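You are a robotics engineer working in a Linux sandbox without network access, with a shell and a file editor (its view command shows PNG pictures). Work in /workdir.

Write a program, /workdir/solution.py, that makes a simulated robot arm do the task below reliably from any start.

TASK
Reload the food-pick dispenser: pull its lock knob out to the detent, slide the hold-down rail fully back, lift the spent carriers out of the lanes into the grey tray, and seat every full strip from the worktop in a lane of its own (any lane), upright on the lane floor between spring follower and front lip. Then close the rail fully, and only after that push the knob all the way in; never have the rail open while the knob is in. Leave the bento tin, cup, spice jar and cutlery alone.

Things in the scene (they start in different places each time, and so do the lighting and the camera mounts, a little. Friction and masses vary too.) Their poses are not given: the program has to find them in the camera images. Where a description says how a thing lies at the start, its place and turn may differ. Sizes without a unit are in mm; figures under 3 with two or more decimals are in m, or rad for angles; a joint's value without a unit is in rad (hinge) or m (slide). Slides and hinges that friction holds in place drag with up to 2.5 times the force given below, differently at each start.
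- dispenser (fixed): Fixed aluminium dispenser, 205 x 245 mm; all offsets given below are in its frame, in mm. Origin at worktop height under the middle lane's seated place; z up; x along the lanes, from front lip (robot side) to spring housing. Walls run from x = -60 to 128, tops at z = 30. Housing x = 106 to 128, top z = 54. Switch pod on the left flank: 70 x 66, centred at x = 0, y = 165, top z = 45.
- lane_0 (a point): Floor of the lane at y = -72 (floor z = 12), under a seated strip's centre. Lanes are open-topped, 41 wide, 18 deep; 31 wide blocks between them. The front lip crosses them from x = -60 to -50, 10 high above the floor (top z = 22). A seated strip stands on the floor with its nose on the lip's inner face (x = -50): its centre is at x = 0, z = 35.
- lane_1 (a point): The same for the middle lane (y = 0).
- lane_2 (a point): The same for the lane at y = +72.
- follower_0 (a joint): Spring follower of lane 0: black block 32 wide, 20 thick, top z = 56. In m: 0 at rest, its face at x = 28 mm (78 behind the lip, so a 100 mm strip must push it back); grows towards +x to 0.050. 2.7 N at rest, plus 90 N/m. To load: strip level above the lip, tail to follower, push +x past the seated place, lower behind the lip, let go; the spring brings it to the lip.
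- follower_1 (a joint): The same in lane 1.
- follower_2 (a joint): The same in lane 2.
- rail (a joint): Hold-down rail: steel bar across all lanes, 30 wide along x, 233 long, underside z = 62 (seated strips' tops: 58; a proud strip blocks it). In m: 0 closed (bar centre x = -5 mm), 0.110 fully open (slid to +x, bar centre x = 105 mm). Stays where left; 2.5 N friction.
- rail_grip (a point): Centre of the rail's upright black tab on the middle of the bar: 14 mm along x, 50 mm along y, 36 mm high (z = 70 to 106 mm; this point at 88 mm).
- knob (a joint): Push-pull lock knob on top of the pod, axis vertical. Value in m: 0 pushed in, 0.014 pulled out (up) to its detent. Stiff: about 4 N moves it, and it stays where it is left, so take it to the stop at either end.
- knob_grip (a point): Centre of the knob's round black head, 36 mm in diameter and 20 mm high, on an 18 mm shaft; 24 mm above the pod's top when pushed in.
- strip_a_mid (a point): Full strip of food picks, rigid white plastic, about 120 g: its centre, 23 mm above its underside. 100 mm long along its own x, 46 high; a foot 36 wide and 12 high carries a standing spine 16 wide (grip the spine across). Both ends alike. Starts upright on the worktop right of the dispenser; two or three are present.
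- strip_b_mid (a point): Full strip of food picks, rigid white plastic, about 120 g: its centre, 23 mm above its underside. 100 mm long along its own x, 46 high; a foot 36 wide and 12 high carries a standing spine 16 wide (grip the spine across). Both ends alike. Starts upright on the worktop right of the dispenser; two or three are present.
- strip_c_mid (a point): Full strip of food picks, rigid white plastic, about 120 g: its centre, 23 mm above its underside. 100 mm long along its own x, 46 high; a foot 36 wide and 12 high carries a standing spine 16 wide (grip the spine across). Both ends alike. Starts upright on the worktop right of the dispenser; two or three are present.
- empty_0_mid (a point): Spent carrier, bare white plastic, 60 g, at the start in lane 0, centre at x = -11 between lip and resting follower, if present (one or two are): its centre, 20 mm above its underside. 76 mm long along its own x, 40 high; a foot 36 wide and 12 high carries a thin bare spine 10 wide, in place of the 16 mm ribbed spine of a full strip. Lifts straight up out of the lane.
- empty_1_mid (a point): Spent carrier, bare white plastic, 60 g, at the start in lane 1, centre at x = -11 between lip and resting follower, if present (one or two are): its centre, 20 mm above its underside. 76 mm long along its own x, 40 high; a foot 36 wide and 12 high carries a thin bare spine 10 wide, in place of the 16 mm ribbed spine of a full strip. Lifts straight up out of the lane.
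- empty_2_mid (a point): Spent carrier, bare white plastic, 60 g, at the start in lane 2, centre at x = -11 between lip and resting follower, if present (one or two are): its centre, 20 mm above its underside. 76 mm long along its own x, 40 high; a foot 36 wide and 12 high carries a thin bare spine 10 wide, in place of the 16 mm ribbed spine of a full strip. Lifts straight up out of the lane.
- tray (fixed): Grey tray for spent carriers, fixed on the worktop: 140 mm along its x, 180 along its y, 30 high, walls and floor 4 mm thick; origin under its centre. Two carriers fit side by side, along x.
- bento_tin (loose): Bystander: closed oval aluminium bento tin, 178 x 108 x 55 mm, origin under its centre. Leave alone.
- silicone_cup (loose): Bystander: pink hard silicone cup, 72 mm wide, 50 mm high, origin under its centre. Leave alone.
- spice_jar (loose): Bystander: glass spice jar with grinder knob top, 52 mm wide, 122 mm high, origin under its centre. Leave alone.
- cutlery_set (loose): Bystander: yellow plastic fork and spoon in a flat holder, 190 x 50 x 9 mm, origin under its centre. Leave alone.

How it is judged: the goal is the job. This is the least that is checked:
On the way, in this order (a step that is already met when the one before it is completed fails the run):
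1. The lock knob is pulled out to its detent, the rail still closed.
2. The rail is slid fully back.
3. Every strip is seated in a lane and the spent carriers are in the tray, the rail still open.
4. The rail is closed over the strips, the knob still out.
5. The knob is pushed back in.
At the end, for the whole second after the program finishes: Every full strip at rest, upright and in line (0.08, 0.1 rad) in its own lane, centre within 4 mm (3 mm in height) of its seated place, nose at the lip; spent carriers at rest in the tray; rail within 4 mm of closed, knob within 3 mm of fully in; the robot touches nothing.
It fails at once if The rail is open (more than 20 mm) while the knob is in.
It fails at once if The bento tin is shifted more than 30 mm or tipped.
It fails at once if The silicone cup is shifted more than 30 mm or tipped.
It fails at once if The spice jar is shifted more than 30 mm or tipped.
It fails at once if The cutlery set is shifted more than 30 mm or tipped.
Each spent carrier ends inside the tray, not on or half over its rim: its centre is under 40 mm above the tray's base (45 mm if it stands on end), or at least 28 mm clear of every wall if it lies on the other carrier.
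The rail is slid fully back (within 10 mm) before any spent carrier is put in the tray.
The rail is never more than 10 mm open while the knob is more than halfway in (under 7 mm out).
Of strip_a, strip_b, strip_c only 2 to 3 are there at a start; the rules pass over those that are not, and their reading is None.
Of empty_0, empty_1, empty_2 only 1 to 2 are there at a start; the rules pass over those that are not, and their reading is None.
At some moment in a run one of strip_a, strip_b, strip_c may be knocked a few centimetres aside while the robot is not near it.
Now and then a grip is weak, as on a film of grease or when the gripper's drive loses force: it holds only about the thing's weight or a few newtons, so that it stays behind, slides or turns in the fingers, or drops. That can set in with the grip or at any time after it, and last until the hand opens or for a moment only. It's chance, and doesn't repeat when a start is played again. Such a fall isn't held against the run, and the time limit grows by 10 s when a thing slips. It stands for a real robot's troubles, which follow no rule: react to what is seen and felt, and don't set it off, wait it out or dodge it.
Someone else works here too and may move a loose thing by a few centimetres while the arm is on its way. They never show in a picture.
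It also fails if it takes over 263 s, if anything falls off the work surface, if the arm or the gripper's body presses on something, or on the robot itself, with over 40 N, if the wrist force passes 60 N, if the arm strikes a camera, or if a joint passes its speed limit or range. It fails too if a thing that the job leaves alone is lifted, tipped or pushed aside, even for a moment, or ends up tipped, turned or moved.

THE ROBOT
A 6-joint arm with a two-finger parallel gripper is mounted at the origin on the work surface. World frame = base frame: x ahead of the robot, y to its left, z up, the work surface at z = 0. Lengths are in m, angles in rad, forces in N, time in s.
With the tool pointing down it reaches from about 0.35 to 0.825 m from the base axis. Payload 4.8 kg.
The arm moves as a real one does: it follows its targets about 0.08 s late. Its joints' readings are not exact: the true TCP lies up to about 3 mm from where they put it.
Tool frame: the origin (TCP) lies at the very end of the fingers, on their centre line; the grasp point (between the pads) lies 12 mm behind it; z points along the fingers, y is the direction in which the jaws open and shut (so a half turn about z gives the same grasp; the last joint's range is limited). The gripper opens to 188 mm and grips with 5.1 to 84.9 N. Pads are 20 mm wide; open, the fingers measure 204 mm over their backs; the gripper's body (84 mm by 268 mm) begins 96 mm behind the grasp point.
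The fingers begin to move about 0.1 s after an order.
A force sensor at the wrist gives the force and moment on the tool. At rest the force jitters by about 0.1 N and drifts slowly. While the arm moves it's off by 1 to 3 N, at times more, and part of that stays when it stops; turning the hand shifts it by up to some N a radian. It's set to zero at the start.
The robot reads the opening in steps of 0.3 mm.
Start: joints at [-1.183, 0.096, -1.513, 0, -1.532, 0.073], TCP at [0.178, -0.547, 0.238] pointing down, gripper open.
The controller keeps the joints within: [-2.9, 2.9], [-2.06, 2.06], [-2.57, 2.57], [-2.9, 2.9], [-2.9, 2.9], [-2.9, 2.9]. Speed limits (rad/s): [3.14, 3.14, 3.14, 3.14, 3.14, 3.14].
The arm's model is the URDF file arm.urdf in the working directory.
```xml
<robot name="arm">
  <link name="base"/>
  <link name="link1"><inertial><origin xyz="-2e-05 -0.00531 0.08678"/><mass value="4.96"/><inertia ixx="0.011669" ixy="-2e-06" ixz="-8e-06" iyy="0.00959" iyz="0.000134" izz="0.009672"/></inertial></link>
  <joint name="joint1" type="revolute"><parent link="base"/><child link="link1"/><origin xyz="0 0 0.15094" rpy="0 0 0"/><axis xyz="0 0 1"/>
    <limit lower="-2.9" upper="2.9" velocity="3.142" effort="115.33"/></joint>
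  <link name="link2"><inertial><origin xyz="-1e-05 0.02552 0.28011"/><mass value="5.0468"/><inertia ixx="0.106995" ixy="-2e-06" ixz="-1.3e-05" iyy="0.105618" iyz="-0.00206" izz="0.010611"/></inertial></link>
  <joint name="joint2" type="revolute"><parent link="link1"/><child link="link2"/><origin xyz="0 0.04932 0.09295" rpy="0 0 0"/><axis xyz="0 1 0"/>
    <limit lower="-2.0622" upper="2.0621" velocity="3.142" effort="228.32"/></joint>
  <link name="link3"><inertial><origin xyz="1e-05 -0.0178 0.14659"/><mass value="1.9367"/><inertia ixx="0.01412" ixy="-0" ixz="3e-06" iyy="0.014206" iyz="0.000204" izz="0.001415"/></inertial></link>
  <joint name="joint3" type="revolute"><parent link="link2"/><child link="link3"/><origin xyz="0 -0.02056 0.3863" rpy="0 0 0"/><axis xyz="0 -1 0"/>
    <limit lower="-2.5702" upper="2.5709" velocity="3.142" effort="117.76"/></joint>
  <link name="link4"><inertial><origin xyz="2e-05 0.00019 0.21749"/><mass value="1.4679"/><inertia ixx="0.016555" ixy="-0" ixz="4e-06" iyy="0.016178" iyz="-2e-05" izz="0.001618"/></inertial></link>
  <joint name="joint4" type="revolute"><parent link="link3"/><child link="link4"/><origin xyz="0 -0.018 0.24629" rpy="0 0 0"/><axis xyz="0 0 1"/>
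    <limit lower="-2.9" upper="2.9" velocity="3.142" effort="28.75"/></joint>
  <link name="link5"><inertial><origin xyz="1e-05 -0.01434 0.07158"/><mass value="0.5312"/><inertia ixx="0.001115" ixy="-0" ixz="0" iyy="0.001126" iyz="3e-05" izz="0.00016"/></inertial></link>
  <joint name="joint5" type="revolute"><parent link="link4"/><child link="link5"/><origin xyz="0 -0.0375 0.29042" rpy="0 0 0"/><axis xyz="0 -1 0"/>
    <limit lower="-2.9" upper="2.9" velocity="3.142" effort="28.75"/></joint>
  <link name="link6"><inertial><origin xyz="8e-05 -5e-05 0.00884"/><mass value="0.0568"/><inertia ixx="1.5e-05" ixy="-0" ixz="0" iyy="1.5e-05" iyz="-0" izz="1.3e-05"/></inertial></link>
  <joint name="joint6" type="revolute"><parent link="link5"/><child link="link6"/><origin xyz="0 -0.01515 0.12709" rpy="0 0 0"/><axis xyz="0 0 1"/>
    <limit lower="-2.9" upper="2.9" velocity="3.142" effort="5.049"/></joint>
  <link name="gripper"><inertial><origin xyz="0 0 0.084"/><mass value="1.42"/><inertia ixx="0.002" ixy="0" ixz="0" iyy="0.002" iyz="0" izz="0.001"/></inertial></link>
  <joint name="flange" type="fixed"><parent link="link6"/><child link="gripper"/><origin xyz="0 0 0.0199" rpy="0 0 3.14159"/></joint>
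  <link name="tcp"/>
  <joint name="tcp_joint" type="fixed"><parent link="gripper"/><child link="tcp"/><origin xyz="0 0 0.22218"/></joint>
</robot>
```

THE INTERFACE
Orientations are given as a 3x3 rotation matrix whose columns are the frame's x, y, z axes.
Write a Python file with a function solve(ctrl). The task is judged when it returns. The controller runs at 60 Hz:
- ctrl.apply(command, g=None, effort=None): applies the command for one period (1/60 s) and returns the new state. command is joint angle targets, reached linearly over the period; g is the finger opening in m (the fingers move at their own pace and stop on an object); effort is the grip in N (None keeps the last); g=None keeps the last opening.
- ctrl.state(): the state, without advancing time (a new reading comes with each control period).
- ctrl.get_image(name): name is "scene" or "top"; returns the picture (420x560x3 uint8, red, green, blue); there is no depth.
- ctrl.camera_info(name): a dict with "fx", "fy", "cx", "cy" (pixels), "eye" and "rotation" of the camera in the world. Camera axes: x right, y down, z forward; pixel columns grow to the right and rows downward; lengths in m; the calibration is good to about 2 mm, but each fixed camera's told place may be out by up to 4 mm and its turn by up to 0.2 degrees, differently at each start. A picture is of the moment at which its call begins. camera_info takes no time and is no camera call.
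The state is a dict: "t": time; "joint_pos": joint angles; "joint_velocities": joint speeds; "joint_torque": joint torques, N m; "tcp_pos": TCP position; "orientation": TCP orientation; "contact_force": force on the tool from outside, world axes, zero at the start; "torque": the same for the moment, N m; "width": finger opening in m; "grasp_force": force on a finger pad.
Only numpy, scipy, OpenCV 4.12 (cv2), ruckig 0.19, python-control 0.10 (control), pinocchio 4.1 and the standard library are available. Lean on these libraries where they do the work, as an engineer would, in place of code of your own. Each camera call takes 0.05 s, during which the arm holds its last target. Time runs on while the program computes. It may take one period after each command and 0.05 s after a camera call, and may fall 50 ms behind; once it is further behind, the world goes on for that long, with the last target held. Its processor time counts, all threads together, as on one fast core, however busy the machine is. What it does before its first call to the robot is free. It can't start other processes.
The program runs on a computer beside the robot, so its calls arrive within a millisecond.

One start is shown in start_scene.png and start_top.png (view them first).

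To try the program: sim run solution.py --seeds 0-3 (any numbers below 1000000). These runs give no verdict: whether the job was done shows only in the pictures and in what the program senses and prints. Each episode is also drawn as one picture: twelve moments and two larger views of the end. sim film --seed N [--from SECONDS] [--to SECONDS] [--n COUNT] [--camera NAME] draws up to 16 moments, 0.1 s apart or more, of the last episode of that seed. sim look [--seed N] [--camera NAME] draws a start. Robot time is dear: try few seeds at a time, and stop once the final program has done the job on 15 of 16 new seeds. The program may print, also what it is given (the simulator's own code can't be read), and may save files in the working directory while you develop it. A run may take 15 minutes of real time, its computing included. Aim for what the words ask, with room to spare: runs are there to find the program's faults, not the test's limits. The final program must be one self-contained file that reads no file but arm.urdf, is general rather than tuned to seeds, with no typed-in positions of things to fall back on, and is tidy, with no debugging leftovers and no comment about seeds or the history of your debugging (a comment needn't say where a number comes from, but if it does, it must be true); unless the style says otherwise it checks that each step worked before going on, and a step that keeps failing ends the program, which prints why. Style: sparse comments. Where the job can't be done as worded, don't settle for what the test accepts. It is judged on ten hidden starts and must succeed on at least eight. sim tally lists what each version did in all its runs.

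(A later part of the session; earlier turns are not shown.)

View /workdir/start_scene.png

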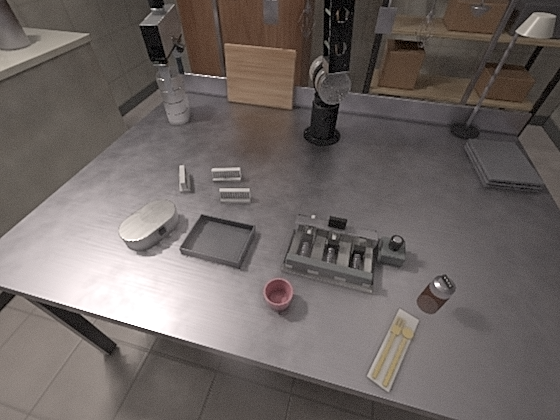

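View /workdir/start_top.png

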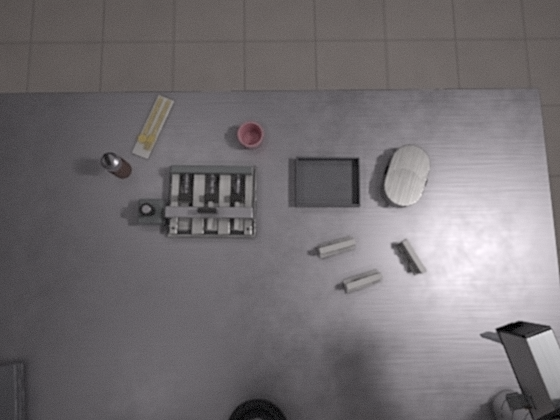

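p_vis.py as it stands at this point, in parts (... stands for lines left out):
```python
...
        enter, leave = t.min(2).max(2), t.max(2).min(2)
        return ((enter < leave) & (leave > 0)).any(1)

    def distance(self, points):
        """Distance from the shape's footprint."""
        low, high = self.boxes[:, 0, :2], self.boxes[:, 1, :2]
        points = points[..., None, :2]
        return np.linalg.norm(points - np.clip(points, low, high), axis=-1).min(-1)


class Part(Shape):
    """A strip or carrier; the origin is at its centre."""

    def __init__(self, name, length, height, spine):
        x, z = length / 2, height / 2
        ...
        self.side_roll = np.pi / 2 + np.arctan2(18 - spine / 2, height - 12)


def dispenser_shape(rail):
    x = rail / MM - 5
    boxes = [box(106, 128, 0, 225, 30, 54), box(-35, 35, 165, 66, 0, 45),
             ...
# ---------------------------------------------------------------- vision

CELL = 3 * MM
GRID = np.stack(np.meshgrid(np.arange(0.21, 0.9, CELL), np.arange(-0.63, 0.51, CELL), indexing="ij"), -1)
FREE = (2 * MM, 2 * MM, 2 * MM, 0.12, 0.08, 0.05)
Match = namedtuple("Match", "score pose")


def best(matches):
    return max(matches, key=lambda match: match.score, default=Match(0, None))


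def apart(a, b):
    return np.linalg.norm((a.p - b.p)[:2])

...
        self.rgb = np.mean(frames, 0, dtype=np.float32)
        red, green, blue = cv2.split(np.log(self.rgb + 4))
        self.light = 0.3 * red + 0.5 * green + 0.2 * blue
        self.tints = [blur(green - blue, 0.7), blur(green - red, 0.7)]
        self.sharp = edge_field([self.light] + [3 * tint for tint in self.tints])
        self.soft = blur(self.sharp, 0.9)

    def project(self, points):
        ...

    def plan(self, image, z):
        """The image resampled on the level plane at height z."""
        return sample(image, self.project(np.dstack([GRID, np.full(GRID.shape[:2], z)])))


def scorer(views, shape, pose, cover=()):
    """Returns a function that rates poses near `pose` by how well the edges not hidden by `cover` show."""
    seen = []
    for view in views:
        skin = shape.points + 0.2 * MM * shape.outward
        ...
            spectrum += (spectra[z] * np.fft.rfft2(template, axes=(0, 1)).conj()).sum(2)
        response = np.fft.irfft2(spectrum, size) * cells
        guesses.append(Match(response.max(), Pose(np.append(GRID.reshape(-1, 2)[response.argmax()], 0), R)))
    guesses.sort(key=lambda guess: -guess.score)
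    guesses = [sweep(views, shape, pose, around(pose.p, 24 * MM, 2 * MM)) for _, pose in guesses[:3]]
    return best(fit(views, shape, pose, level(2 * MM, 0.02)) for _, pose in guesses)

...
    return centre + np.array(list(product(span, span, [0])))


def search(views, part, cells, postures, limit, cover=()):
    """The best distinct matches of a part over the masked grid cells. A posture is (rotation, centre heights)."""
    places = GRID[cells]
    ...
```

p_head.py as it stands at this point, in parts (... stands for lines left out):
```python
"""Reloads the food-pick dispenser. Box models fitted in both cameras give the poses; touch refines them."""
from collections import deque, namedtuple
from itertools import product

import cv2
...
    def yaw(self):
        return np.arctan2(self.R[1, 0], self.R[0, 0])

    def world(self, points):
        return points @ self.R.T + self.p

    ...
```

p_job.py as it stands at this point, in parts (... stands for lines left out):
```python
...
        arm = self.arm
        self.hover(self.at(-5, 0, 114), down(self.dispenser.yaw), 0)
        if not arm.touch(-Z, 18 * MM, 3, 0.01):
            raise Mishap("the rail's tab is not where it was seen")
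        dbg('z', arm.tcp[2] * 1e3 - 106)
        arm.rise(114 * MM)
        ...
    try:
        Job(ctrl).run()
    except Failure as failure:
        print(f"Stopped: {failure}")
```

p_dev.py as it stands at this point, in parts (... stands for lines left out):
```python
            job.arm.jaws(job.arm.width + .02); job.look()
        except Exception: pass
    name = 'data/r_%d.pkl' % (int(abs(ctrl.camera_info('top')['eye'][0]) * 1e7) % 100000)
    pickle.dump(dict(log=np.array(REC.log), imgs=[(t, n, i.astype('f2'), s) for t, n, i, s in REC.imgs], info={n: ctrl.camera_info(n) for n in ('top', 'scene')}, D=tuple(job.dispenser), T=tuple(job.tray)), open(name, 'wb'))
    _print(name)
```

```bash
cd /workdir; python3 - <<'E'
s=open('p_vis.py').read()
s=s.replace('''

def scorer(''','''
    def silhouette(self, placed):
        mask = np.zeros(self.light.shape, np.float32)
        for shape, pose in placed:
            for corners in self.project(pose.world(shape.corners)).reshape(-1, 8, 2):
                cv2.fillConvexPoly(mask, cv2.convexHull(np.int32(corners.round())), 1)
        return cv2.dilate(mask, None)

    def change(self, before):
        """From 0 where the picture is as before to 1 where it clearly differs."""
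        steps = [blur(now - then, 0.8) for now, then in zip(self.channels, before.channels)]
        size = np.linalg.norm([step - np.median(step) for step in steps], axis=0)
        return cv2.dilate(np.clip(size / 0.05 - 1, 0, 1), None)

    def masked(self, mask):
        view = copy(self)
        view.sharp, view.soft = self.sharp * mask[..., None], self.soft * mask[..., None]
        return view

    def clutter(self, z):
        return self.plan(blur(np.linalg.norm(self.soft, axis=2), 4), z)


def scorer(''',1)
s=s.replace('''        self.tints = [blur(green - blue, 0.7), blur(green - red, 0.7)]
        self.sharp = edge_field([self.light] + [3 * tint for tint in self.tints])
''','''        self.channels = [self.light, 3 * blur(green - blue, 0.7), 3 * blur(green - red, 0.7)]
        self.sharp = edge_field(self.channels)
''')
s=s[:s.index('def search(')]+'''def resting(part, R, floor):
    """Height of the centre of a part that lies on a floor."""
    return floor - (part.corners @ R[2]).min()


def search(views, part, cells, rolls, floors, cover=()):
    """Level matches of a part over the masked grid cells, the best first."""
    places = GRID[cells]
    tiles = places // (90 * MM) @ (100, 1)
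    guesses = []
    for tile, roll in product(np.unique(tiles), rolls):
        near = places[tiles == tile]
        heights = resting(part, turn(X, roll), np.array(floors))
        near = np.vstack([np.column_stack([near, np.full(len(near), z)]) for z in heights])
        turned = [Pose(near.mean(0), turn(Z, yaw) @ turn(X, roll)) for yaw in np.arange(0, np.pi, np.pi / 24)]
        guesses += ranked(sweep(views, part, pose, near) for pose in turned)[:2]
    return ranked(fit(views, part, pose, level(2 * MM, 0.05), cover) for _, pose in ranked(guesses)[:8])


def tumble(views, part, pose, cover):
    """The best match near `pose` at any roll and a moderate pitch."""
    places = np.vstack([around(pose.p + z * Z, 15 * MM, 3 * MM) for z in np.arange(-15, 16, 3) * MM])
    guesses = []
    for yaw, pitch, roll in product((-0.08, 0, 0.08), np.linspace(-0.45, 0.45, 7), np.arange(16) * np.pi / 8):
        R = Rotation.from_euler("ZYX", (pose.yaw + yaw, pitch, roll)).as_matrix()
        above = places[places[:, 2] > resting(part, R, -3 * MM)]
        if len(above):
            guesses.append(sweep(views, part, Pose(pose.p, R), above))
    return best(fit(views, part, guess, FREE, cover) for _, guess in ranked(guesses)[:10])


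'''
s=s.replace('''def apart(''','''def ranked(matches):
    return sorted(matches, key=lambda match: -match.score)


def apart(''').replace("    guesses.sort(key=lambda guess: -guess.score)\n","").replace("in guesses[:3]]","in ranked(guesses)[:3]]")
s=s.replace('''"ij"), -1)
FREE''','''"ij"), -1)
GROUND = np.dstack([GRID, np.zeros(GRID.shape[:2])])
RADIUS = np.linalg.norm(GRID, axis=2)
FREE''').replace("np.dstack([GRID, np.full(GRID.shape[:2], z)])","GROUND + z * Z")
open('p_vis.py','w').write(s)
s=open('p_head.py').read()
s=s.replace("from itertools","from copy import copy\nfrom itertools").replace('''    def world(''','''    @property
    def pitch(self):
        return -np.arcsin(self.R[2, 0])

    @property
    def roll(self):
        return np.arctan2(self.R[2, 1], self.R[2, 2])

    def world(''')
open('p_head.py','w').write(s)
E
cat > p_job.py <<'E'
# ---------------------------------------------------------------- what is where

SEEN = 0.5  # least match score of a part on the open worktop
LANE_FLOOR, TRAY_FLOOR = mm(12, 4)


class Thing:
    """A tracked part. It is searched for afresh unless it scores `needed` where it is thought to be."""

    def __init__(self, part, pose):
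        self.part, self.pose, self.origin, self.needed = part, pose, pose, SEEN


class Scene:
    def __init__(self, ctrl):
        self.ctrl = ctrl
        self.shifts = {"top": np.zeros(3), "scene": np.zeros(3)}
        self.things = []
        self.dispenser = self.tray = self.views = self.background = None

    def view(self, name):
        frames = [self.ctrl.get_image(name) for _ in range(3)]
        return View(self.ctrl.camera_info(name), frames, self.shifts[name])

    def capture(self):
        self.views = [self.view(name) for name in self.shifts]

    def fixtures(self):
        return [(DISPENSER_OPEN, self.dispenser), (TRAY, self.tray)]

    def others(self, thing=None):
        return [(other.part, other.pose) for other in self.things if other is not thing]

    def of(self, part):
        return [thing for thing in self.things if thing.part is part]

    def find_fixtures(self):
        """Also brings the scene camera into agreement with the top one."""
        self.capture()
        top, side = self.views
        pose = find_fixture([top], DISPENSER_CLOSED, mm(30, 54, 70), np.arange(-0.8, 0.81, 0.05)).pose
        guess = sweep([side], DISPENSER_CLOSED, pose, around(pose.p, 18 * MM, 2 * MM)).pose
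        self.shifts["scene"] += pose.p - fit([side], DISPENSER_CLOSED, guess, level(MM, 0.005)).pose.p
        self.capture()
        dispenser = fit(self.views, DISPENSER_CLOSED, pose, level(0.5 * MM, 0.005))
        clear = clearance(GROUND, [(DISPENSER_CLOSED, pose)]) > 60 * MM
        tray = find_fixture(self.views, TRAY, mm(30), np.arange(-1.57, 1.57, 0.06), clear)
        if min(dispenser.score, tray.score) < 0.45:
            raise Mishap("the dispenser or the tray cannot be seen")
        self.dispenser, self.tray = dispenser.pose, tray.pose

    def correct(self, axis, error):
        """Moves all that is seen by what touch has shown along an axis of the dispenser."""
        direction = self.dispenser.R @ axis
        shift = direction * (error @ direction)
        dbg('correct', shift * 1e3)
        self.dispenser, self.tray = (Pose(pose.p + shift, pose.R) for pose in (self.dispenser, self.tray))
        self.shifts = {name: old + shift for name, old in self.shifts.items()}

    def find_strips(self):
        """Starts to track the upright strips right of the dispenser that are not yet known."""
        right = (self.dispenser.local(GROUND)[..., 1] < 0) & (RADIUS < 0.825)
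        while len(self.of(STRIP)) < len(LANES):
            known = self.fixtures() + self.others()
            top, side = self.views
            views = [top.masked(1 - top.silhouette(known)), side]
            busy = np.minimum(*(view.clutter(STRIP.height / 2) for view in views)) > 0.38
            match = best(search(views, STRIP, right & busy & (clearance(GROUND, known) > 18 * MM), [0], [0], known))
            dbg('new strip? %.2f' % match.score)
            if match.score < SEEN:
                break
            self.things.append(Thing(STRIP, match.pose))
            self.things[-1].needed = 0.88 * match.score
        if len(self.of(STRIP)) < 2:
            raise Mishap("fewer than two strips can be seen")

    def track(self):
        changes = [view.change(before) for view, before in zip(self.views, self.background)]
        for thing in sorted(self.things, key=lambda thing: thing.needed):
            cover = self.fixtures() + self.others(thing)
            match = fit(self.views, thing.part, thing.pose, level(1.5 * MM, 0.02), cover)
            dbg('  track', thing.part.name, '%.2f/%.2f' % (match.score, thing.needed), (match.pose.p - thing.pose.p) * 1e3)
            if match.score < thing.needed:
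                match = self.relocate(thing, changes, cover)
            thing.pose, thing.needed = match.pose, 0.88 * rate(self.views, thing.part, match.pose, cover)

    def relocate(self, thing, changes, cover):
        """Searches where the part started and wherever the pictures have changed for no other known reason."""
        part, others = thing.part, self.others(thing)
        views = [view.masked(np.maximum(change, view.silhouette([(part, thing.origin)]))
                             * (1 - 0.7 * view.silhouette(others))) for view, change in zip(self.views, changes)]
        cells = (views[0].clutter(30 * MM) > 0.25) & (RADIUS < 0.85) & (clearance(GROUND, others) > 5 * MM)
        rolls = [0, part.side_roll, -part.side_roll]
        flat = best(search(views, part, cells & (clearance(GROUND, self.fixtures()) > 10 * MM), rolls, [0], cover)
                    + [fit(views, part, pose, level(2 * MM, 0.02), cover) for pose in (thing.pose, thing.origin)])
        raised = search(views, part, cells & (clearance(GROUND, cover) < 30 * MM), rolls, np.arange(4, 45, 8) * MM)
        starts = [flat] + raised[:1] + [m for m in raised if apart(m.pose, raised[0].pose) > 15 * MM][:1]
        highest = best(starts).score
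        tilted = best(tumble(views, part, m.pose, cover) for m in starts if m.score > 0.7 * highest)
        match = tilted if tilted.score > 1.1 * flat.score else flat
        dbg('  relocate', cells.sum(), ['%.2f' % m.score for m in starts + [tilted]], self.dispenser.local(match.pose.p) * 1e3, np.array([match.pose.roll, match.pose.pitch, match.pose.yaw - self.dispenser.yaw]))
        if match.score < 0.35:
            raise Mishap(f"a {part.name} cannot be found")
        return match

    def has_moved(self, thing):
        """Judged by the scene camera, which sees under the hand."""
        places = around(thing.pose.p, 48 * MM, 3 * MM)
        near = np.linalg.norm(places - thing.pose.p, axis=1) < 5 * MM
        views = [view.masked(1 - 0.7 * view.silhouette(self.others(thing))) for view in (self.views[1], self.view("scene"))]
        before, now = (scorer([view], thing.part, thing.pose)(places, thing.pose.R[None], False) for view in views)
        dbg('  moved? %.2f %.2f | %.2f %.2f' % (before[near].max(), before.max(), now[near].max(), now.max()))
        return now[near].max() < before[near].max() * max(0.5, 0.85 * now.max() / before.max())

    def lane_of(self, thing):
        """The index of the lane in which a strip is seated, or None."""
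        x, y, z = self.dispenser.local(thing.pose.p)
        lane = int(abs(LANES - y).argmin())
        offset = np.linalg.norm([x, y - LANES[lane], z - LANE_FLOOR - STRIP.height / 2])
        in_line = abs(thing.pose.R[:, 0] @ self.dispenser.R[:, 0]) > np.cos(0.12)
        return lane if offset < 7 * MM and in_line and abs(thing.pose.roll) < 0.25 else None

    def in_place(self, thing):
        if thing.part is STRIP:
            return self.lane_of(thing) is not None
        corners = self.tray.local(thing.pose.world(CARRIER.corners))
        return (abs(corners[:, :2]) < mm(69, 89)).all() and thing.pose.p[2] < 33 * MM

    def free_lane(self, thing):
        """The clear lane farthest from the strips, so that none is carried over a seated one."""
        for lane in LANES[::-1]:
            line = self.dispenser.world(np.linspace((-80 * MM, lane, 0), (50 * MM, lane, 0), 14))
            if clearance(line, self.others(thing)).min() > 21 * MM:
                return lane
        raise Mishap("no lane is clear")

    def tray_slot(self, thing):
        def room(pose):
            gap = clearance(pose.world(CARRIER.points), self.others(thing)).min()
            x, y, _ = self.tray.local(pose.p)
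            return min(gap, 20 * MM) - 0.2 * np.hypot(x, abs(y) - 42 * MM) - 0.01 * y
        return max((Pose(self.tray.world(mm(x, y, 24)), self.tray.R)
                    for x, y in product((-16, 0, 16), (-56, -42, 42, 56))), key=room)

    def free_spot(self, thing):
        """A bare place on the worktop, with room for the hand to lean over beside the dispenser."""
        top = self.views[0]
        edges = np.linalg.norm(gradient(blur(top.light, 1.5)), axis=2) > 0.025
        edges = (top.plan(np.float32(edges), 0) > 0.5) & (clearance(GROUND, [(thing.part, thing.pose)]) > 30 * MM)
        bare = cv2.distanceTransform(np.uint8(~edges), cv2.DIST_L2, 3) * CELL
        room = (np.minimum(bare, clearance(GROUND, self.fixtures() + self.others(thing))).clip(0, 0.1)
                + 0.5 * clearance(GROUND, self.fixtures()[:1]).clip(0, 0.18)
                - 0.05 * np.linalg.norm(GROUND - thing.pose.p, axis=2))
        return GROUND.reshape(-1, 3)[np.where((RADIUS > 0.37) & (RADIUS < 0.6) & (GRID[..., 0] > 0.28), room, -1).argmax()]

    def height_under(self, points, thing):
        """The top of whatever else stands at or just beside the points."""
        tops = [0]
        for shape, pose in self.fixtures():
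            local = pose.local(points)[:, None, :2]
            hit = ((local > shape.boxes[:, 0, :2] - 2 * MM) & (local < shape.boxes[:, 1, :2] + 2 * MM)).all(2).any(0)
            tops += list(shape.boxes[hit, 1, 2])
        for part, pose in self.others(thing):
            if clearance(points, [(part, pose)]).min() < 2 * MM:
                tops.append(pose.world(part.corners)[:, 2].max())
        return max(tops)


# ---------------------------------------------------------------- the job

TRAVEL_Z = 150 * MM
CARRY_Z = 64 * MM  # underside of a carried part
GRIP_Z = 22 * MM  # fingertips above the underside of a part held by its spine
LEAN = 0.72
Grasp = namedtuple("Grasp", "p R size opening")


def retry(step, *args, tries=3):
    for _ in range(tries):
        try:
            return step(*args)
        except Mishap as mishap:
            reason = f"{step.__name__}: {mishap}"
            print(reason)
    raise Failure(f"{reason} ({tries} tries)")


class Job:
    def __init__(self, ctrl):
        self.arm, self.scene = Arm(ctrl), Scene(ctrl)
        self.park = self.arm.p
        self.rail = self.knob_travel = self.z_error = 0

    def at(self, x, y, z):
        return self.scene.dispenser.world(mm(x, y, z))

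    def facing(self, angle=0):
        return down(self.scene.dispenser.yaw + angle)

    def look(self, *steps):
        if np.linalg.norm(self.arm.p - self.park) > MM:
            self.arm.rise(TRAVEL_Z)
            self.arm.move(self.park, down(np.arctan2(self.park[1], self.park[0]) / 2))
            self.arm.wait(0.15)
        self.scene.capture()
        for step in steps:
            step()

    def hover(self, p, R, opening):
        arm = self.arm
        far = np.linalg.norm((p - arm.p)[:2]) > 80 * MM or not np.allclose(R, arm.R, atol=0.1)
        arm.rise(TRAVEL_Z if far else p[2])
        arm.jaws(opening, wait=False)
        if far:
            arm.move(np.append(p[:2], TRAVEL_Z), R)
        arm.move(p, R, CARRY)
        arm.tare()

    def descend(self, distance):
        if self.arm.touch(self.arm.R[:, 2], distance, 6, SLOW):
            self.arm.rise(self.arm.p[2] + 10 * MM)
            raise Mishap("the fingers landed on something")
        self.arm.tare()

    def press(self, x, y, z, depth, force):
        """Presses down with shut fingers from above a point of the dispenser; returns the height reached."""
        self.hover(self.at(x, y, z + 8), self.facing(), 0)
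        if not self.arm.touch(-Z, (depth + 22) * MM, force):
            raise Mishap("nothing firm is under the fingers")
        dbg('  press', self.arm.tcp[2] * 1e3, self.arm.force())
        return self.arm.tcp[2] - self.z_error

    def gauge(self):
        """Feels the rail's tab for the height and the sideways place of the dispenser."""
        self.z_error += self.press(-5, 0, 106, 0, 5) - 106 * MM
        if abs(self.z_error) > 6 * MM:
            raise Mishap("the rail's tab is not where it was seen")
        self.arm.rise(114 * MM)
        self.arm.jaws(80 * MM)
        self.descend(30 * MM)
        try:
            self.scene.correct(Y, self.arm.centre_on(50 * MM) - self.at(-5, 0, 0))
        finally:
            self.arm.jaws(74 * MM)

    def pull_knob(self):
        arm = self.arm
        self.hover(self.at(0, 165, 100), self.facing(np.pi / 2), 66 * MM)
        self.descend(40 * MM)
        try:
            start = arm.centre_on(36 * MM)
            self.scene.correct(X, start - self.at(0, 165, 0))
            arm.jaws(0, 50)
            arm.touch(Z, 30 * MM, 15)
            self.knob_travel += arm.tcp[2] - start[2]
            dbg('knob', self.knob_travel * 1e3, arm.force())
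            if arm.force(6)[2] > -12 or self.knob_travel < 12 * MM:
                raise Mishap("the knob did not reach its detent")
        finally:
            arm.jaws(62 * MM)

    def slide_rail(self, goal):
        """The fingers straddle the tab loosely, so that the arm does not fight the rail's guide."""
        arm, dispenser = self.arm, self.scene.dispenser
        sense = 1 if goal > 0 else -1
        way = sense * dispenser.R[:, 0]
        self.hover(self.at(self.rail / MM - 5, 0, 114), self.facing(np.pi / 2), 38 * MM)
        self.descend(31 * MM)
        arm.jaws(17 * MM, 50)
        for distance, speed in ((abs(goal - self.rail), SLOW), (20 * MM, CREEP)):
            arm.try_move(arm.p + way * distance, speed=speed,
                         until=lambda: -arm.force() @ way > 12 or arm.width > 30 * MM)
        self.rail = dispenser.local(arm.tcp)[0] + 5 * MM - sense * (arm.width - 14 * MM) / 2
        dbg('rail', self.rail * 1e3, dispenser.local(arm.tcp) * 1e3, arm.force(), arm.width)
        at_stop = -arm.force(6) @ way > 9 and abs(self.rail - goal) < 3.5 * MM
        arm.jaws(38 * MM)
        if not at_stop:
            raise Mishap(f"the rail stopped at {self.rail / MM:.0f} mm")

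    def plan_grasp(self, thing):
        """By the spine if the part is upright; otherwise by its ends or across it, wherever the fingers fit."""
        part, pose = thing.part, thing.pose
        yaw = nearest_half_turn(pose.yaw, self.scene.dispenser.yaw)
        options = []
        if abs(pose.roll) < 0.7:
            R = turn(turn(Z, pose.yaw) @ Y, np.clip(pose.pitch, -0.35, 0.35)) @ down(yaw)
            for x, slack in product(mm(0, -20, 20), mm(24, 12)):
                p = pose.world(X * x + Z * (GRIP_Z + 10 * MM - part.height / 2)) + 10 * MM * R[:, 2]
                options.append(Grasp(p, R, part.spine, part.spine + slack + 25 * MM * abs(pose.roll)))
        ends = down(nearest_half_turn(pose.yaw + np.pi / 2, np.arctan2(pose.p[1], pose.p[0])))
        for R, x in [(ends, 0)] + [(down(yaw), x) for x in mm(0, -20, 20)]:
            span = part.corners @ pose.R.T @ R[:, 1]
            p = pose.world(X * x) + R[:, 1] * (span.max() + span.min()) / 2 - 10 * MM * Z
            options.append(Grasp(p, R, np.ptp(span), np.ptp(span) + 18 * MM))

        def lift_needed(grasp):
            tips = np.array([(x, side * (grasp.opening / 2 + y), 0)
                             for x, y, side in product(mm(-10, 0, 10), mm(-2, 3, 8), (-1, 1))])
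            tips = Pose(grasp.p, grasp.R).world(tips)
            return max(0, self.scene.height_under(tips, thing) + 3 * MM - tips[:, 2].min())
        grasp = min(options, key=lambda option: max(lift_needed(option), 8 * MM))
        return grasp._replace(p=grasp.p + lift_needed(grasp) * Z)

    def grip(self, grasp, watched=None):
        """Returns whether there was anything between the fingers."""
        arm = self.arm
        self.hover(grasp.p - 38 * MM * grasp.R[:, 2], grasp.R, grasp.opening)
        if watched and self.scene.has_moved(watched):
            raise Mishap("it has been moved")
        self.descend(38 * MM)
        arm.jaws(0, 50)
        dbg('  grip %.1f of %.1f' % (arm.width * 1e3, grasp.size * 1e3), arm.force())
        if arm.width < 5 * MM:
            arm.jaws(20 * MM, wait=False)
            return False
        arm.held = arm.width
        return True

    def set_down(self, expected_z):
        """Lowers the load until it touches, and lets go."""
        arm = self.arm
        arm.tare()
        if not arm.touch(-Z, max(arm.p[2] - expected_z - 6 * MM, 0), 4, SLOW):
            arm.touch(-Z, 16 * MM, 3)
        dbg('  set down', (arm.tcp[2] - expected_z) * 1e3)
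        arm.jaws(arm.width + 20 * MM)

    def discard(self, thing, hold):
        """`hold` is the pose of the tool in the part's frame."""
        arm, slot = self.arm, self.scene.tray_slot(thing)
        lie = Pose(arm.p, arm.R @ hold.R.T)
        R = turn(Z, nearest_half_turn(slot.yaw, lie.yaw)) @ turn(X, lie.roll)
        slot = Pose(np.append(slot.p[:2], resting(CARRIER, R, TRAY_FLOOR)), R)
        target = slot.world(hold.p)
        x, y, z = self.scene.dispenser.local(arm.p) / MM
        if y > -160:
            arm.move(self.at(min(x, 30), -160, z), speed=CARRY)
        arm.move(np.append(target[:2], arm.p[2]), R @ hold.R, CARRY)
        self.set_down(target[2])
        thing.pose, thing.needed = slot, SEEN

    def enter_lane(self, lane):
        """Lowers the held strip between the lane's walls, short of the follower and just above the lip."""
        arm = self.arm
        for offset in (0, -2.5, 2.5):
            arm.move(self.at(-32, lane / MM + offset, arm.p[2] / MM), self.facing(), CARRY)
            arm.tare()
            if arm.touch(-Z, arm.p[2] - GRIP_Z - 37 * MM, 4, SLOW):
                break
            arm.settle()
            if not arm.touch(-Z, 11 * MM, 3, 0.025):
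                return
            dbg('  enter hit', (arm.tcp[2] - GRIP_Z) * 1e3)
            if arm.tcp[2] - GRIP_Z < 28 * MM:
                arm.rise(arm.p[2] + 3 * MM)
                return
            arm.rise(GRIP_Z + 38 * MM)
        raise Mishap("the strip does not go into the lane")

    def seat(self, thing, lane):
        arm, dispenser = self.arm, self.scene.dispenser
        ahead = dispenser.R[:, 0]
        if dispenser.local(arm.p)[1] < -140 * MM:
            arm.move(self.at(-32, -190, arm.p[2] / MM), self.facing(), CARRY)
        self.enter_lane(lane)
        arm.touch(ahead, 40 * MM, 14, 0.04)
        dbg('  push', dispenser.local(arm.tcp - GRIP_Z * Z) * 1e3, arm.force() @ dispenser.R)
        arm.touch(-Z, 24 * MM, 7, 0.02)
        dbg('  lower', dispenser.local(arm.tcp - GRIP_Z * Z) * 1e3, arm.force() @ dispenser.R)
        # Let go only once the spring's load is off the fingers: a strip that missed the lip would be shot out.
        arm.touch(-ahead, 44 * MM, 1.5, 0.02)
        x, _, z = dispenser.local(arm.tcp)
        dbg('  lip', dispenser.local(arm.tcp - GRIP_Z * Z) * 1e3, arm.force() @ dispenser.R)
        arm.jaws(34 * MM)
        thing.pose = Pose(self.at(0, lane / MM, 35), dispenser.R)
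        if abs(x) > 8 * MM or abs(z - GRIP_Z - LANE_FLOOR) > 5 * MM:
            raise Mishap("the strip was not felt to seat")
        thing.needed = SEEN

    def restage(self, thing, hold):
        """Puts the held strip on a bare spot, pointing at the base, and stands it up if it is held by its ends."""
        arm, spot = self.arm, self.scene.free_spot(thing)
        bearing = np.arctan2(spot[1], spot[0])
        lie = Pose(arm.p, arm.R @ hold.R.T)
        R = turn(Z, nearest_half_turn(bearing, lie.yaw)) @ turn(X, lie.roll)
        thing.pose = pose = Pose(spot + resting(STRIP, R, 0) * Z, R)
        target = pose.world(hold.p)
        by_ends = abs(arm.width - STRIP.length) < 4 * MM
        dbg('  restage', spot, lie.roll, by_ends)
        x, y, z = self.scene.dispenser.local(arm.p) / MM
        if y > -170:
            arm.move(self.at(min(x, 20), -180, z), speed=CARRY)
        arm.move(np.append(target[:2], arm.p[2]), R @ hold.R, CARRY)
        self.set_down(target[2])
        if by_ends and abs(abs(pose.roll) - STRIP.side_roll) < 0.5:
            self.stand_up(pose)

    def stand_up(self, pose):
        """Grips the ends of a strip on its side with the hand leaning one way, then leans the other way."""
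        arm = self.arm
        axis = pose.R[:, 0] * np.sign(pose.roll)
        upright = down(Pose(arm.p, arm.R).yaw)
        first, second = turn(axis, LEAN) @ upright, turn(axis, -LEAN) @ upright
        centre = np.append(pose.p[:2], 17 * MM)
        arm.rise(25 * MM)
        arm.move(centre + 15 * MM * Z, first, CARRY)
        arm.move(centre + 5 * MM * first[:, 2], speed=SLOW)
        arm.settle(MM)
        arm.jaws(0, 50)
        if abs(arm.width - STRIP.length) > 4 * MM:
            raise Mishap("the strip's ends were missed")
        arm.held = arm.width
        arm.rise(35 * MM)
        arm.move(centre + 20 * MM * Z + 5 * MM * second[:, 2], second, CARRY)
        self.set_down(24 * MM)
        arm.rise(80 * MM)
        arm.move(arm.p + 40 * MM * Z, upright, CARRY)

    def transfer(self, thing, grasp):
        """Takes the gripped part one stage nearer its place."""
        arm, scene, pose = self.arm, self.scene, thing.pose
        thing.needed = np.inf
        by_spine = grasp.size == thing.part.spine and abs(arm.width - grasp.size) < 2 * MM
        square = by_spine and abs(pose.roll) < 0.2 and abs(pose.pitch) < 0.35
        if by_spine:
            pose = Pose(pose.p, pose.R @ turn(X, -pose.roll))
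        hold = Pose(pose.local(arm.p), pose.R.T @ arm.R)
        corners = pose.world(thing.part.corners)
        x, y, _ = scene.dispenser.local(pose.p)
        hemmed_in = y > -140 * MM and (x > 20 * MM or not square)
        underside = corners[:, 2].min()
        arm.rise(arm.p[2] + max(CARRY_Z + 50 * MM * hemmed_in - underside, 20 * MM), 0.1)
        if thing.part is CARRIER:
            self.discard(thing, hold)
        elif square and np.linalg.norm(hold.p) < 4 * MM:
            self.seat(thing, scene.free_lane(thing))
        else:
            self.restage(thing, hold)

    def fetch(self, thing):
        grasp = self.plan_grasp(thing)
        on_worktop = clearance(thing.pose.p, self.scene.fixtures()) > 10 * MM
        thing.needed = np.inf
        if not self.grip(grasp, thing if on_worktop else None):
            raise Mishap("the fingers closed on nothing")
        self.transfer(thing, grasp)

    def attempt(self, step, thing, *args):
        """Runs a handling step; after a mishap, leaves the hand empty and returns False."""
        arm = self.arm
        thing.tries += 1
        if thing.tries > 6:
            raise Failure(f"a {thing.part.name} is still out of place after six tries")
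        try:
            step(thing, *args)
            return True
        except Mishap as mishap:
            print(f"{thing.part.name}: {mishap}")
        holding = arm.held is not None and arm.width > arm.held / 2
        arm.held = None
        if holding:
            arm.touch(-Z, max(arm.p[2] - 12 * MM, 0), 4, 0.04)
        if arm.opening == 0:
            arm.jaws(arm.width + 18 * MM)
        return False

    def empty_lanes(self):
        """White carriers hardly show against the lane floors, so the fingers feel for them."""
        for lane in LANES:
            if len(self.scene.of(CARRIER)) == 2:
                break
            thing = Thing(CARRIER, Pose(self.at(-11, lane / MM, 32), self.scene.dispenser.R))
            grasp = self.plan_grasp(thing)
            if retry(self.grip, grasp):
                self.scene.things.append(thing)
                if not self.attempt(self.transfer, thing, grasp):
                    self.put_in_place(CARRIER)
        if not self.scene.of(CARRIER):
            raise Failure("no spent carrier was found in the lanes")

    def put_in_place(self, *parts):
        """Looks, fetches one part that is out of place, and repeats; what lies on the dispenser goes first."""
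        scene = self.scene
        while True:
            retry(self.look, scene.track)
            left = [thing for thing in scene.things if thing.part in parts and not scene.in_place(thing)]
            if not left:
                return
            self.attempt(self.fetch, min(left, key=lambda t: (t.part is STRIP, apart(t.pose, scene.dispenser))))

    def load(self):
        scene = self.scene
        self.put_in_place(CARRIER, STRIP)
        scene.find_strips()
        if not all(map(scene.in_place, scene.things)):
            raise Mishap("another strip has come into view")
        # The spring can pinch a strip just above the floor, so each is pressed home and its height felt.
        for thing in sorted(scene.of(STRIP), key=scene.lane_of):
            if abs(self.press(0, LANES[scene.lane_of(thing)] / MM, 58, 0, 12) - 58 * MM) > 2.5 * MM:
                self.attempt(self.fetch, thing)
                raise Mishap("a strip stood proud of its lane")

    def close_rail(self):
        if self.rail < RAIL_TRAVEL - 4 * MM:
            retry(self.slide_rail, RAIL_TRAVEL)
            retry(self.load)
        try:
            self.slide_rail(0)
        except Mishap:
            self.slide_rail(0)

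    def push_knob(self):
        if abs(self.press(0, 165, 93, 14, 16) - 79 * MM) > 2 * MM:
            raise Mishap("the knob is not fully in")

    def run(self):
        retry(self.scene.find_fixtures)
        retry(self.gauge)
        retry(self.pull_knob, tries=4)
        retry(self.slide_rail, RAIL_TRAVEL, tries=4)
        retry(self.look, self.scene.find_strips)
        self.scene.background = self.scene.views
        self.empty_lanes()
        retry(self.load)
        retry(self.close_rail)
        retry(self.push_knob)
        self.arm.rise(TRAVEL_Z)
        self.arm.wait(0.3)


def solve(ctrl):
    try:
        Job(ctrl).run()
        print("Dispenser reloaded.")
    except Failure as failure:
        print(f"Stopped: {failure}")
E
python3 - <<'E'
s=open('p_job.py').read()
s=s.replace("self.part, self.pose, self.origin, self.needed = part, pose, pose, SEEN","self.part, self.pose, self.origin = part, pose, pose\n        self.needed, self.tries = SEEN, 0")
open('p_job.py','w').write(s)
s=open('p_vis.py').read()
a=s.index('\n    def distance(');b=s.index('\n\nclass Part')
s=s[:a]+s[b:]
s=s.replace('''def dispenser_shape''','''def clearance(points, placed):
    """Level distance from the points to the nearest footprint of the (shape, pose) pairs."""
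    least = np.ones(points.shape[:-1])
    for shape, pose in placed:
        flat = Pose(pose.p, turn(Z, pose.yaw))
        corners, local = flat.local(pose.world(shape.corners))[:, :2], flat.local(points)[..., :2]
        least = np.minimum(least, np.linalg.norm(local - local.clip(corners.min(0), corners.max(0)), axis=-1))
    return least


def dispenser_shape''')
open('p_vis.py','w').write(s)
s=open('p_dev.py').read()
s=s.replace('Job.view','Scene.view').replace('job.dispenser','job.scene.dispenser').replace('job.tray','job.scene.tray')
open('p_dev.py','w').write(s)
E
cat > t3.py <<'E'
from util import *
import vis as S,time
from multiprocessing import Pool
class C:
    def __init__(s,d): s.d=d;s.k=0
    def get_image(s,n): s.k+=1;return s.d[n]['imgs'][s.k%4]
    def camera_info(s,n): return s.d[n]['info']
def go(i):
    o=[];S.dbg=lambda *a:o.append(a[0][-4:])
    sc=S.Scene(C(load(i)));sc.find_fixtures();t=time.process_time();S.LANES=[0]*4;sc.find_strips()
    t=time.process_time()-t
    f=sc.free_spot(sc.things[0])
    its=sc.others()+[(S.CARRIER,S.Pose(f,S.turn(S.Z,np.arctan2(f[1],f[0]))))]
    return f'{i} {o} {t:.1f}',overlay(sc.views[0],its,np.array([.5,-.2,0]),110,1.3)
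R=Pool(4).map(go,range(28))
print('\n'.join(r[0] for r in R));save('z1.png',grid([r[1] for r in R],7))
E
cat p_head.py p_vis.py p_arm.py p_job.py > vis.py; export OMP_NUM_THREADS=1 OPENBLAS_NUM_THREADS=1; python3 t3.py && bash go.sh 2-3
```

View /workdir/z1.png

```text
0 ['1.11', '0.99', '0.44'] 1.6
1 ['0.97', '0.88', '0.56', '0.48'] 2.1
2 ['1.19', '1.07', '0.52', '0.40'] 2.1
3 ['1.13', '1.12', '1.05', '0.32'] 2.4
4 ['0.85', '0.83', '0.37'] 1.6
5 ['1.05', '1.04', '1.03', '0.45'] 2.4
6 ['1.09', '0.84', '0.81', '0.34'] 2.0
7 ['1.10', '1.04', '0.88', '0.33'] 2.2
8 ['0.88', '0.77', '0.35'] 1.4
9 ['1.05', '1.02', '0.95', '0.37'] 2.2
10 ['1.08', '0.89', '0.86', '0.40'] 2.2
11 ['1.05', '0.92', '0.80', '0.32'] 2.5
12 ['0.73', '0.73', '0.54', '0.37'] 2.1
13 ['0.94', '0.88', '0.81', '0.34'] 1.9
14 ['0.94', '0.93', '0.79', '0.34'] 1.9
15 ['0.88', '0.82', '0.67', '0.38'] 1.9
16 ['0.84', '0.83', '0.73', '0.42'] 2.2
17 ['1.13', '1.02', '0.39'] 1.4
18 ['1.13', '0.89', '0.78', '0.35'] 2.0
19 ['1.04', '0.99', '0.65', '0.40'] 2.2
20 ['0.86', '0.82', '0.50', '0.35'] 2.3
21 ['1.10', '0.94', '0.36'] 1.4
22 ['1.06', '0.91', '0.41'] 1.6
23 ['1.04', '0.88', '0.75', '0.33'] 2.1
24 ['1.16', '1.07', '1.05', '0.33'] 2.1
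25 ['0.93', '0.83', '0.52', '0.47'] 2.2
26 ['0.89', '0.72', '0.70', '0.34'] 1.8
27 ['0.90', '0.90', '0.75', '0.28'] 2.1
seed 2: ran (139.19 s, 26.18 s of it while the program computed)
  peaks : {'wrist_N': 19.48, 'joint_speed': 0.51}; upsets: ['strip_b knocked at 51.5 s']
  printed:
    6.1   press 104.95984457948778 [-0.734  0.623  6.813]
    8.8 correct [0.052 0.311 0.   ]
    14.4 correct [-3.172  0.526 -0.   ]
    16.0 knob 14.211600524719662 [ -3.857   0.427 -17.303]
    23.9 rail 110.85734550552363 [107.481   0.43   83.174] [-12.819   5.612   5.545] 0.017248
    28.9 new strip? 1.19
    29.4 new strip? 1.08
    29.9 new strip? 0.52
    35.2   grip 0.3 of 10.0 [-0.039 -0.067 -0.004]
    39.2   grip 9.9 of 10.0 [0.016 0.063 0.287]
    45.1   set down -0.025355153454850732
    51.4   grip 0.3 of 10.0 [-0.117  0.113  0.099]
    55.6   track strip 0.52/0.46 [-0.103  0.025  0.   ]
    55.6   track carrier 0.88/0.50 [-1.177 -0.005  0.   ]
    55.6   track strip 0.99/0.95 [0.032 0.132 0.   ]
    55.6   track strip 0.29/1.05 [-5.101  4.756  0.   ]
    58.1   relocate 2479 ['1.09', '0.50', '0.33', '1.16'] [  72.208 -510.239   23.   ] [ 0.    -0.     0.747]
    62.3   moved? 0.53 0.60 | 0.49 0.53
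    64.0   grip 0.3 of 16.0 [-0.02  -0.03   0.113]
    64.0 strip: the fingers closed on nothing
    68.4   track carrier 0.89/0.77 [-0.075 -0.06   0.   ]
    68.4   track strip 1.02/0.87 [0.006 0.062 0.   ]
    68.4   track strip 1.13/0.99 [-0.023  0.145  0.   ]
    68.4   track strip 0.52/inf [ 0.111 -0.012  0.   ]
    72.3   relocate 2465 ['0.52', '0.51', '0.34', '0.66'] [-8.725  4.779 22.918] [2.734 0.073 3.125]
    77.9   grip 0.3 of 42.1 [0.005 0.044 0.002]
    77.9 strip: the fingers closed on nothing
    82.1   track carrier 0.89/0.78 [0.025 0.018 0.   ]
    82.1   track strip 1.02/0.90 [-0.025  0.034  0.   ]
    82.1   track strip 1.14/0.99 [0.005 0.009 0.   ]
    82.1   track strip 0.66/inf [-0.144  0.225  0.   ]
    86.1   relocate 2434 ['0.62', '0.51', '0.33', '0.71'] [-6.587  4.693 14.058] [2.861 0.173 3.116]
    91.2 strip: the fingers landed on something
    95.3   track carrier 0.88/0.78 [-0.005 -0.024  0.   ]
    95.4   track strip 1.01/0.89 [ 0.041 -0.003  0.   ]
    95.4   track strip 1.13/1.00 [-0.013 -0.041  0.   ]
    95.4   track strip 0.69/inf [ 1.51  -0.625  0.   ]
    99.1   relocate 2457 ['0.62', '0.47', '0.29', '0.75'] [-8.624  4.615 20.908] [2.77  0.066 3.126]
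    104.7   grip 0.3 of 40.9 [-0.065  0.179 -0.079]
    104.7 strip: the fingers closed on nothing
    108.8   track carrier 0.89/0.78 [0.044 0.031 0.   ]
    108.8   track strip 1.02/0.89 [-0.054 -0.095  0.   ]
    108.8   track strip 1.14/1.00 [0.034 0.039 0.   ]
    108.8   track strip 0.72/inf [-0.479 -0.231  0.   ]
    111.7   relocate 2431 ['0.71', '0.49', '0.33', '0.65'] [-8.527  4.528 20.908] [2.77  0.066 3.115]
    117.3   grip 0.3 of 40.9 [ 0.061  0.02  -0.037]
    117.3 strip: the fingers closed on nothing
    121.4   track carrier 0.87/0.78 [-0.124 -0.066  0.   ]
    121.5   track strip 1.01/0.90 [-0.091  0.     0.   ]
    121.5   track strip 1.13/1.00 [ 0.001 -0.1    0.   ]
    121.5   track strip 0.72/inf [-0.678 -0.128  0.   ]
    124.3   relocate 2498 ['0.72', '0.49', '0.34', '0.66'] [-8.41   4.448 20.908] [2.77  0.066 3.112]
    129.9   grip 0.3 of 40.9 [ 0.129 -0.053  0.065]
    129.9 strip: the fingers closed on nothing
    134.0   track carrier 0.88/0.77 [0.091 0.042 0.   ]
    134.1   track strip 1.01/0.89 [0.117 0.118 0.   ]
    134.1   track strip 1.12/0.99 [-0.091 -0.038  0.   ]
    134.1   track strip 0.67/inf [-0.578 -0.044  0.   ]
    137.0   relocate 2530 ['0.72', '0.50', '0.34', '0.66'] [-7.762  4.581 20.908] [2.77  0.066 3.111]
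    137.0 STOPPED Failure('a strip is still out of place after six tries')  line 982, in run
        retry(self.load)
        ~~~~~^^^^^^^^^^^
      File "/workdir/dev.py", line 639, in retry
        return step(*args)
      File "/workdir/dev.py", line 951, in load
        self.put_in_place(CARRIER, STRIP)
        ~~~~~~~~~~~~~~~~~^^^^^^^^^^^^^^^^
      File "/workdir/dev.py", line 947, in put_in_place
        self.attempt(self.fetch, min(left, key=lambda t: (t.part is STRIP, apart(t.pose, scene.dispenser))))
        ~~~~~~~~~~~~^^^^^^^^^^^^^^^^^^^^^^^^^^^^^^^^^^^^^^^^^^^^^^^^^^^^^^^^^^^^^^^^^^^^^^^^^^^^^^^^^^^^^^^^
      File "/workdir/dev.py", line 911, in attempt
        raise Failure(f"a {thing.part.name} is still out of place after six tries")
    program.Failure: a strip is still out of place after six tries

seed 3: ran (147.52 s, 6.53 s of it while the program computed)
  peaks : {'wrist_N': 22.59, 'joint_speed': 0.68}; upsets: ['strip_a was moved 25 mm at 2.8 s', 'strip_c knocked at 32.2 s']
  printed:
    5.8   press 104.97888188527466 [0.012 0.066 7.239]
    10.5 correct [-0.176  4.556  0.   ]
    16.2 correct [1.012 0.039 0.   ]
    18.1 knob 14.188593846215847 [ 11.556   7.348 -16.936]
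    25.9 rail 109.6884928458271 [106.312   0.273  83.069] [-13.29   -2.652   4.765] 0.017248
    30.8 new strip? 1.13
    31.3 new strip? 1.12
    31.9 new strip? 1.06
    37.0   grip 0.3 of 10.0 [ 0.023  0.041 -0.048]
    40.5   grip 9.9 of 10.0 [ 0.027 -0.022 -0.038]
    46.3   set down -0.003330049454831896
    52.4   grip 9.9 of 10.0 [-0.093  0.199 -0.291]
    58.3   set down -0.1525406265682483
    62.4   track carrier 0.88/0.50 [-1.191  1.195  0.   ]
    62.5   track carrier 0.74/0.50 [-1.225  0.998  0.   ]
    62.5   track strip 1.06/0.93 [-0.008  0.023  0.   ]
    62.5   track strip 0.00/0.99 [-4.051 -3.92   0.   ]
    65.7   relocate 3593 ['1.06', '0.42', '0.40', '1.09'] [-134.517 -301.458   23.   ] [ 0.    -0.     2.315]
    65.7   track strip 1.13/0.99 [ 0.034 -0.01   0.   ]
    68.7   moved? 0.77 0.77 | 0.69 0.69
    70.4   grip 15.7 of 16.0 [ 0.213 -0.387  0.179]
    77.8   push [ 7.079 71.596 25.515] [-5.504 -1.171 -0.704]
    78.9   lower [11.349 73.842 11.911] [-8.886 -0.367 12.92 ]
    79.9   lip [-2.246 71.529 13.169] [ 4.426  0.987 -2.562]
    84.5   track strip 0.90/0.50 [ 0.006 -0.798  0.   ]
    84.5   track carrier 0.73/0.65 [0.043 0.005 0.   ]
    84.5   track carrier 0.89/0.77 [-0.218 -0.049  0.   ]
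    84.5   track strip 1.06/0.93 [-0.012  0.047  0.   ]
    84.6   track strip 1.13/0.99 [0.003 0.007 0.   ]
    87.6   moved? 0.88 0.88 | 0.79 0.79
    89.2   grip 15.7 of 16.0 [-0.018 -0.105  0.008]
    96.6   push [ 6.73  -0.041 25.479] [-5.441 -0.792 -0.377]
    97.7   lower [11.31   1.562 11.882] [-8.694  0.107 14.291]
    98.8   lip [-3.595 -0.45  13.381] [ 5.488  0.342 -2.625]
    103.2   track strip 0.88/0.50 [-1.641  0.373  0.   ]
    103.3   track carrier 0.73/0.64 [-0.185 -0.043  0.   ]
    103.3   track carrier 0.89/0.78 [0.061 0.062 0.   ]
    103.3   track strip 0.92/0.80 [0.021 0.209 0.   ]
    103.3   track strip 1.05/0.93 [ 0.038 -0.133  0.   ]
    106.0   moved? 0.65 0.65 | 0.52 0.52
    107.7   grip 15.7 of 16.0 [0.183 0.136 0.278]
    114.9   push [  6.87  -72.019  25.52 ] [-5.534 -0.473 -0.445]
    116.0   lower [ 11.592 -71.114  11.944] [-7.55  -0.149 11.801]
    117.0   lip [ -2.902 -72.887  13.497] [ 5.464  0.145 -2.82 ]
    121.3   track strip 0.86/0.50 [-0.81  -1.164  0.   ]
    121.3   track carrier 0.73/0.65 [0.212 0.027 0.   ]
    121.3   track strip 0.87/0.78 [0.037 0.006 0.   ]
    121.3   track carrier 0.89/0.78 [ 0.018 -0.021  0.   ]
    121.4   track strip 0.91/0.81 [-0.013 -0.168  0.   ]
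    125.7   press 56.94521548632424 [-0.432  1.259 14.4  ]
    128.3   press 56.94351044964763 [-0.459  1.612 14.47 ]
    131.4   press 56.97533843917715 [-0.362  0.757 13.732]
    139.1 rail -0.2969363190917099 [-6.921  0.198 83.237] [12.967  1.124 -9.18 ] 0.017248
    144.9   press 77.85637507201231 [-1.688 -0.581 18.328]
    146.2 DONE
seed 2 drawn, picture: /workdir/pics/film_33_2.png
seed 3 drawn, picture: /workdir/pics/film_33_3.png
2 run
```

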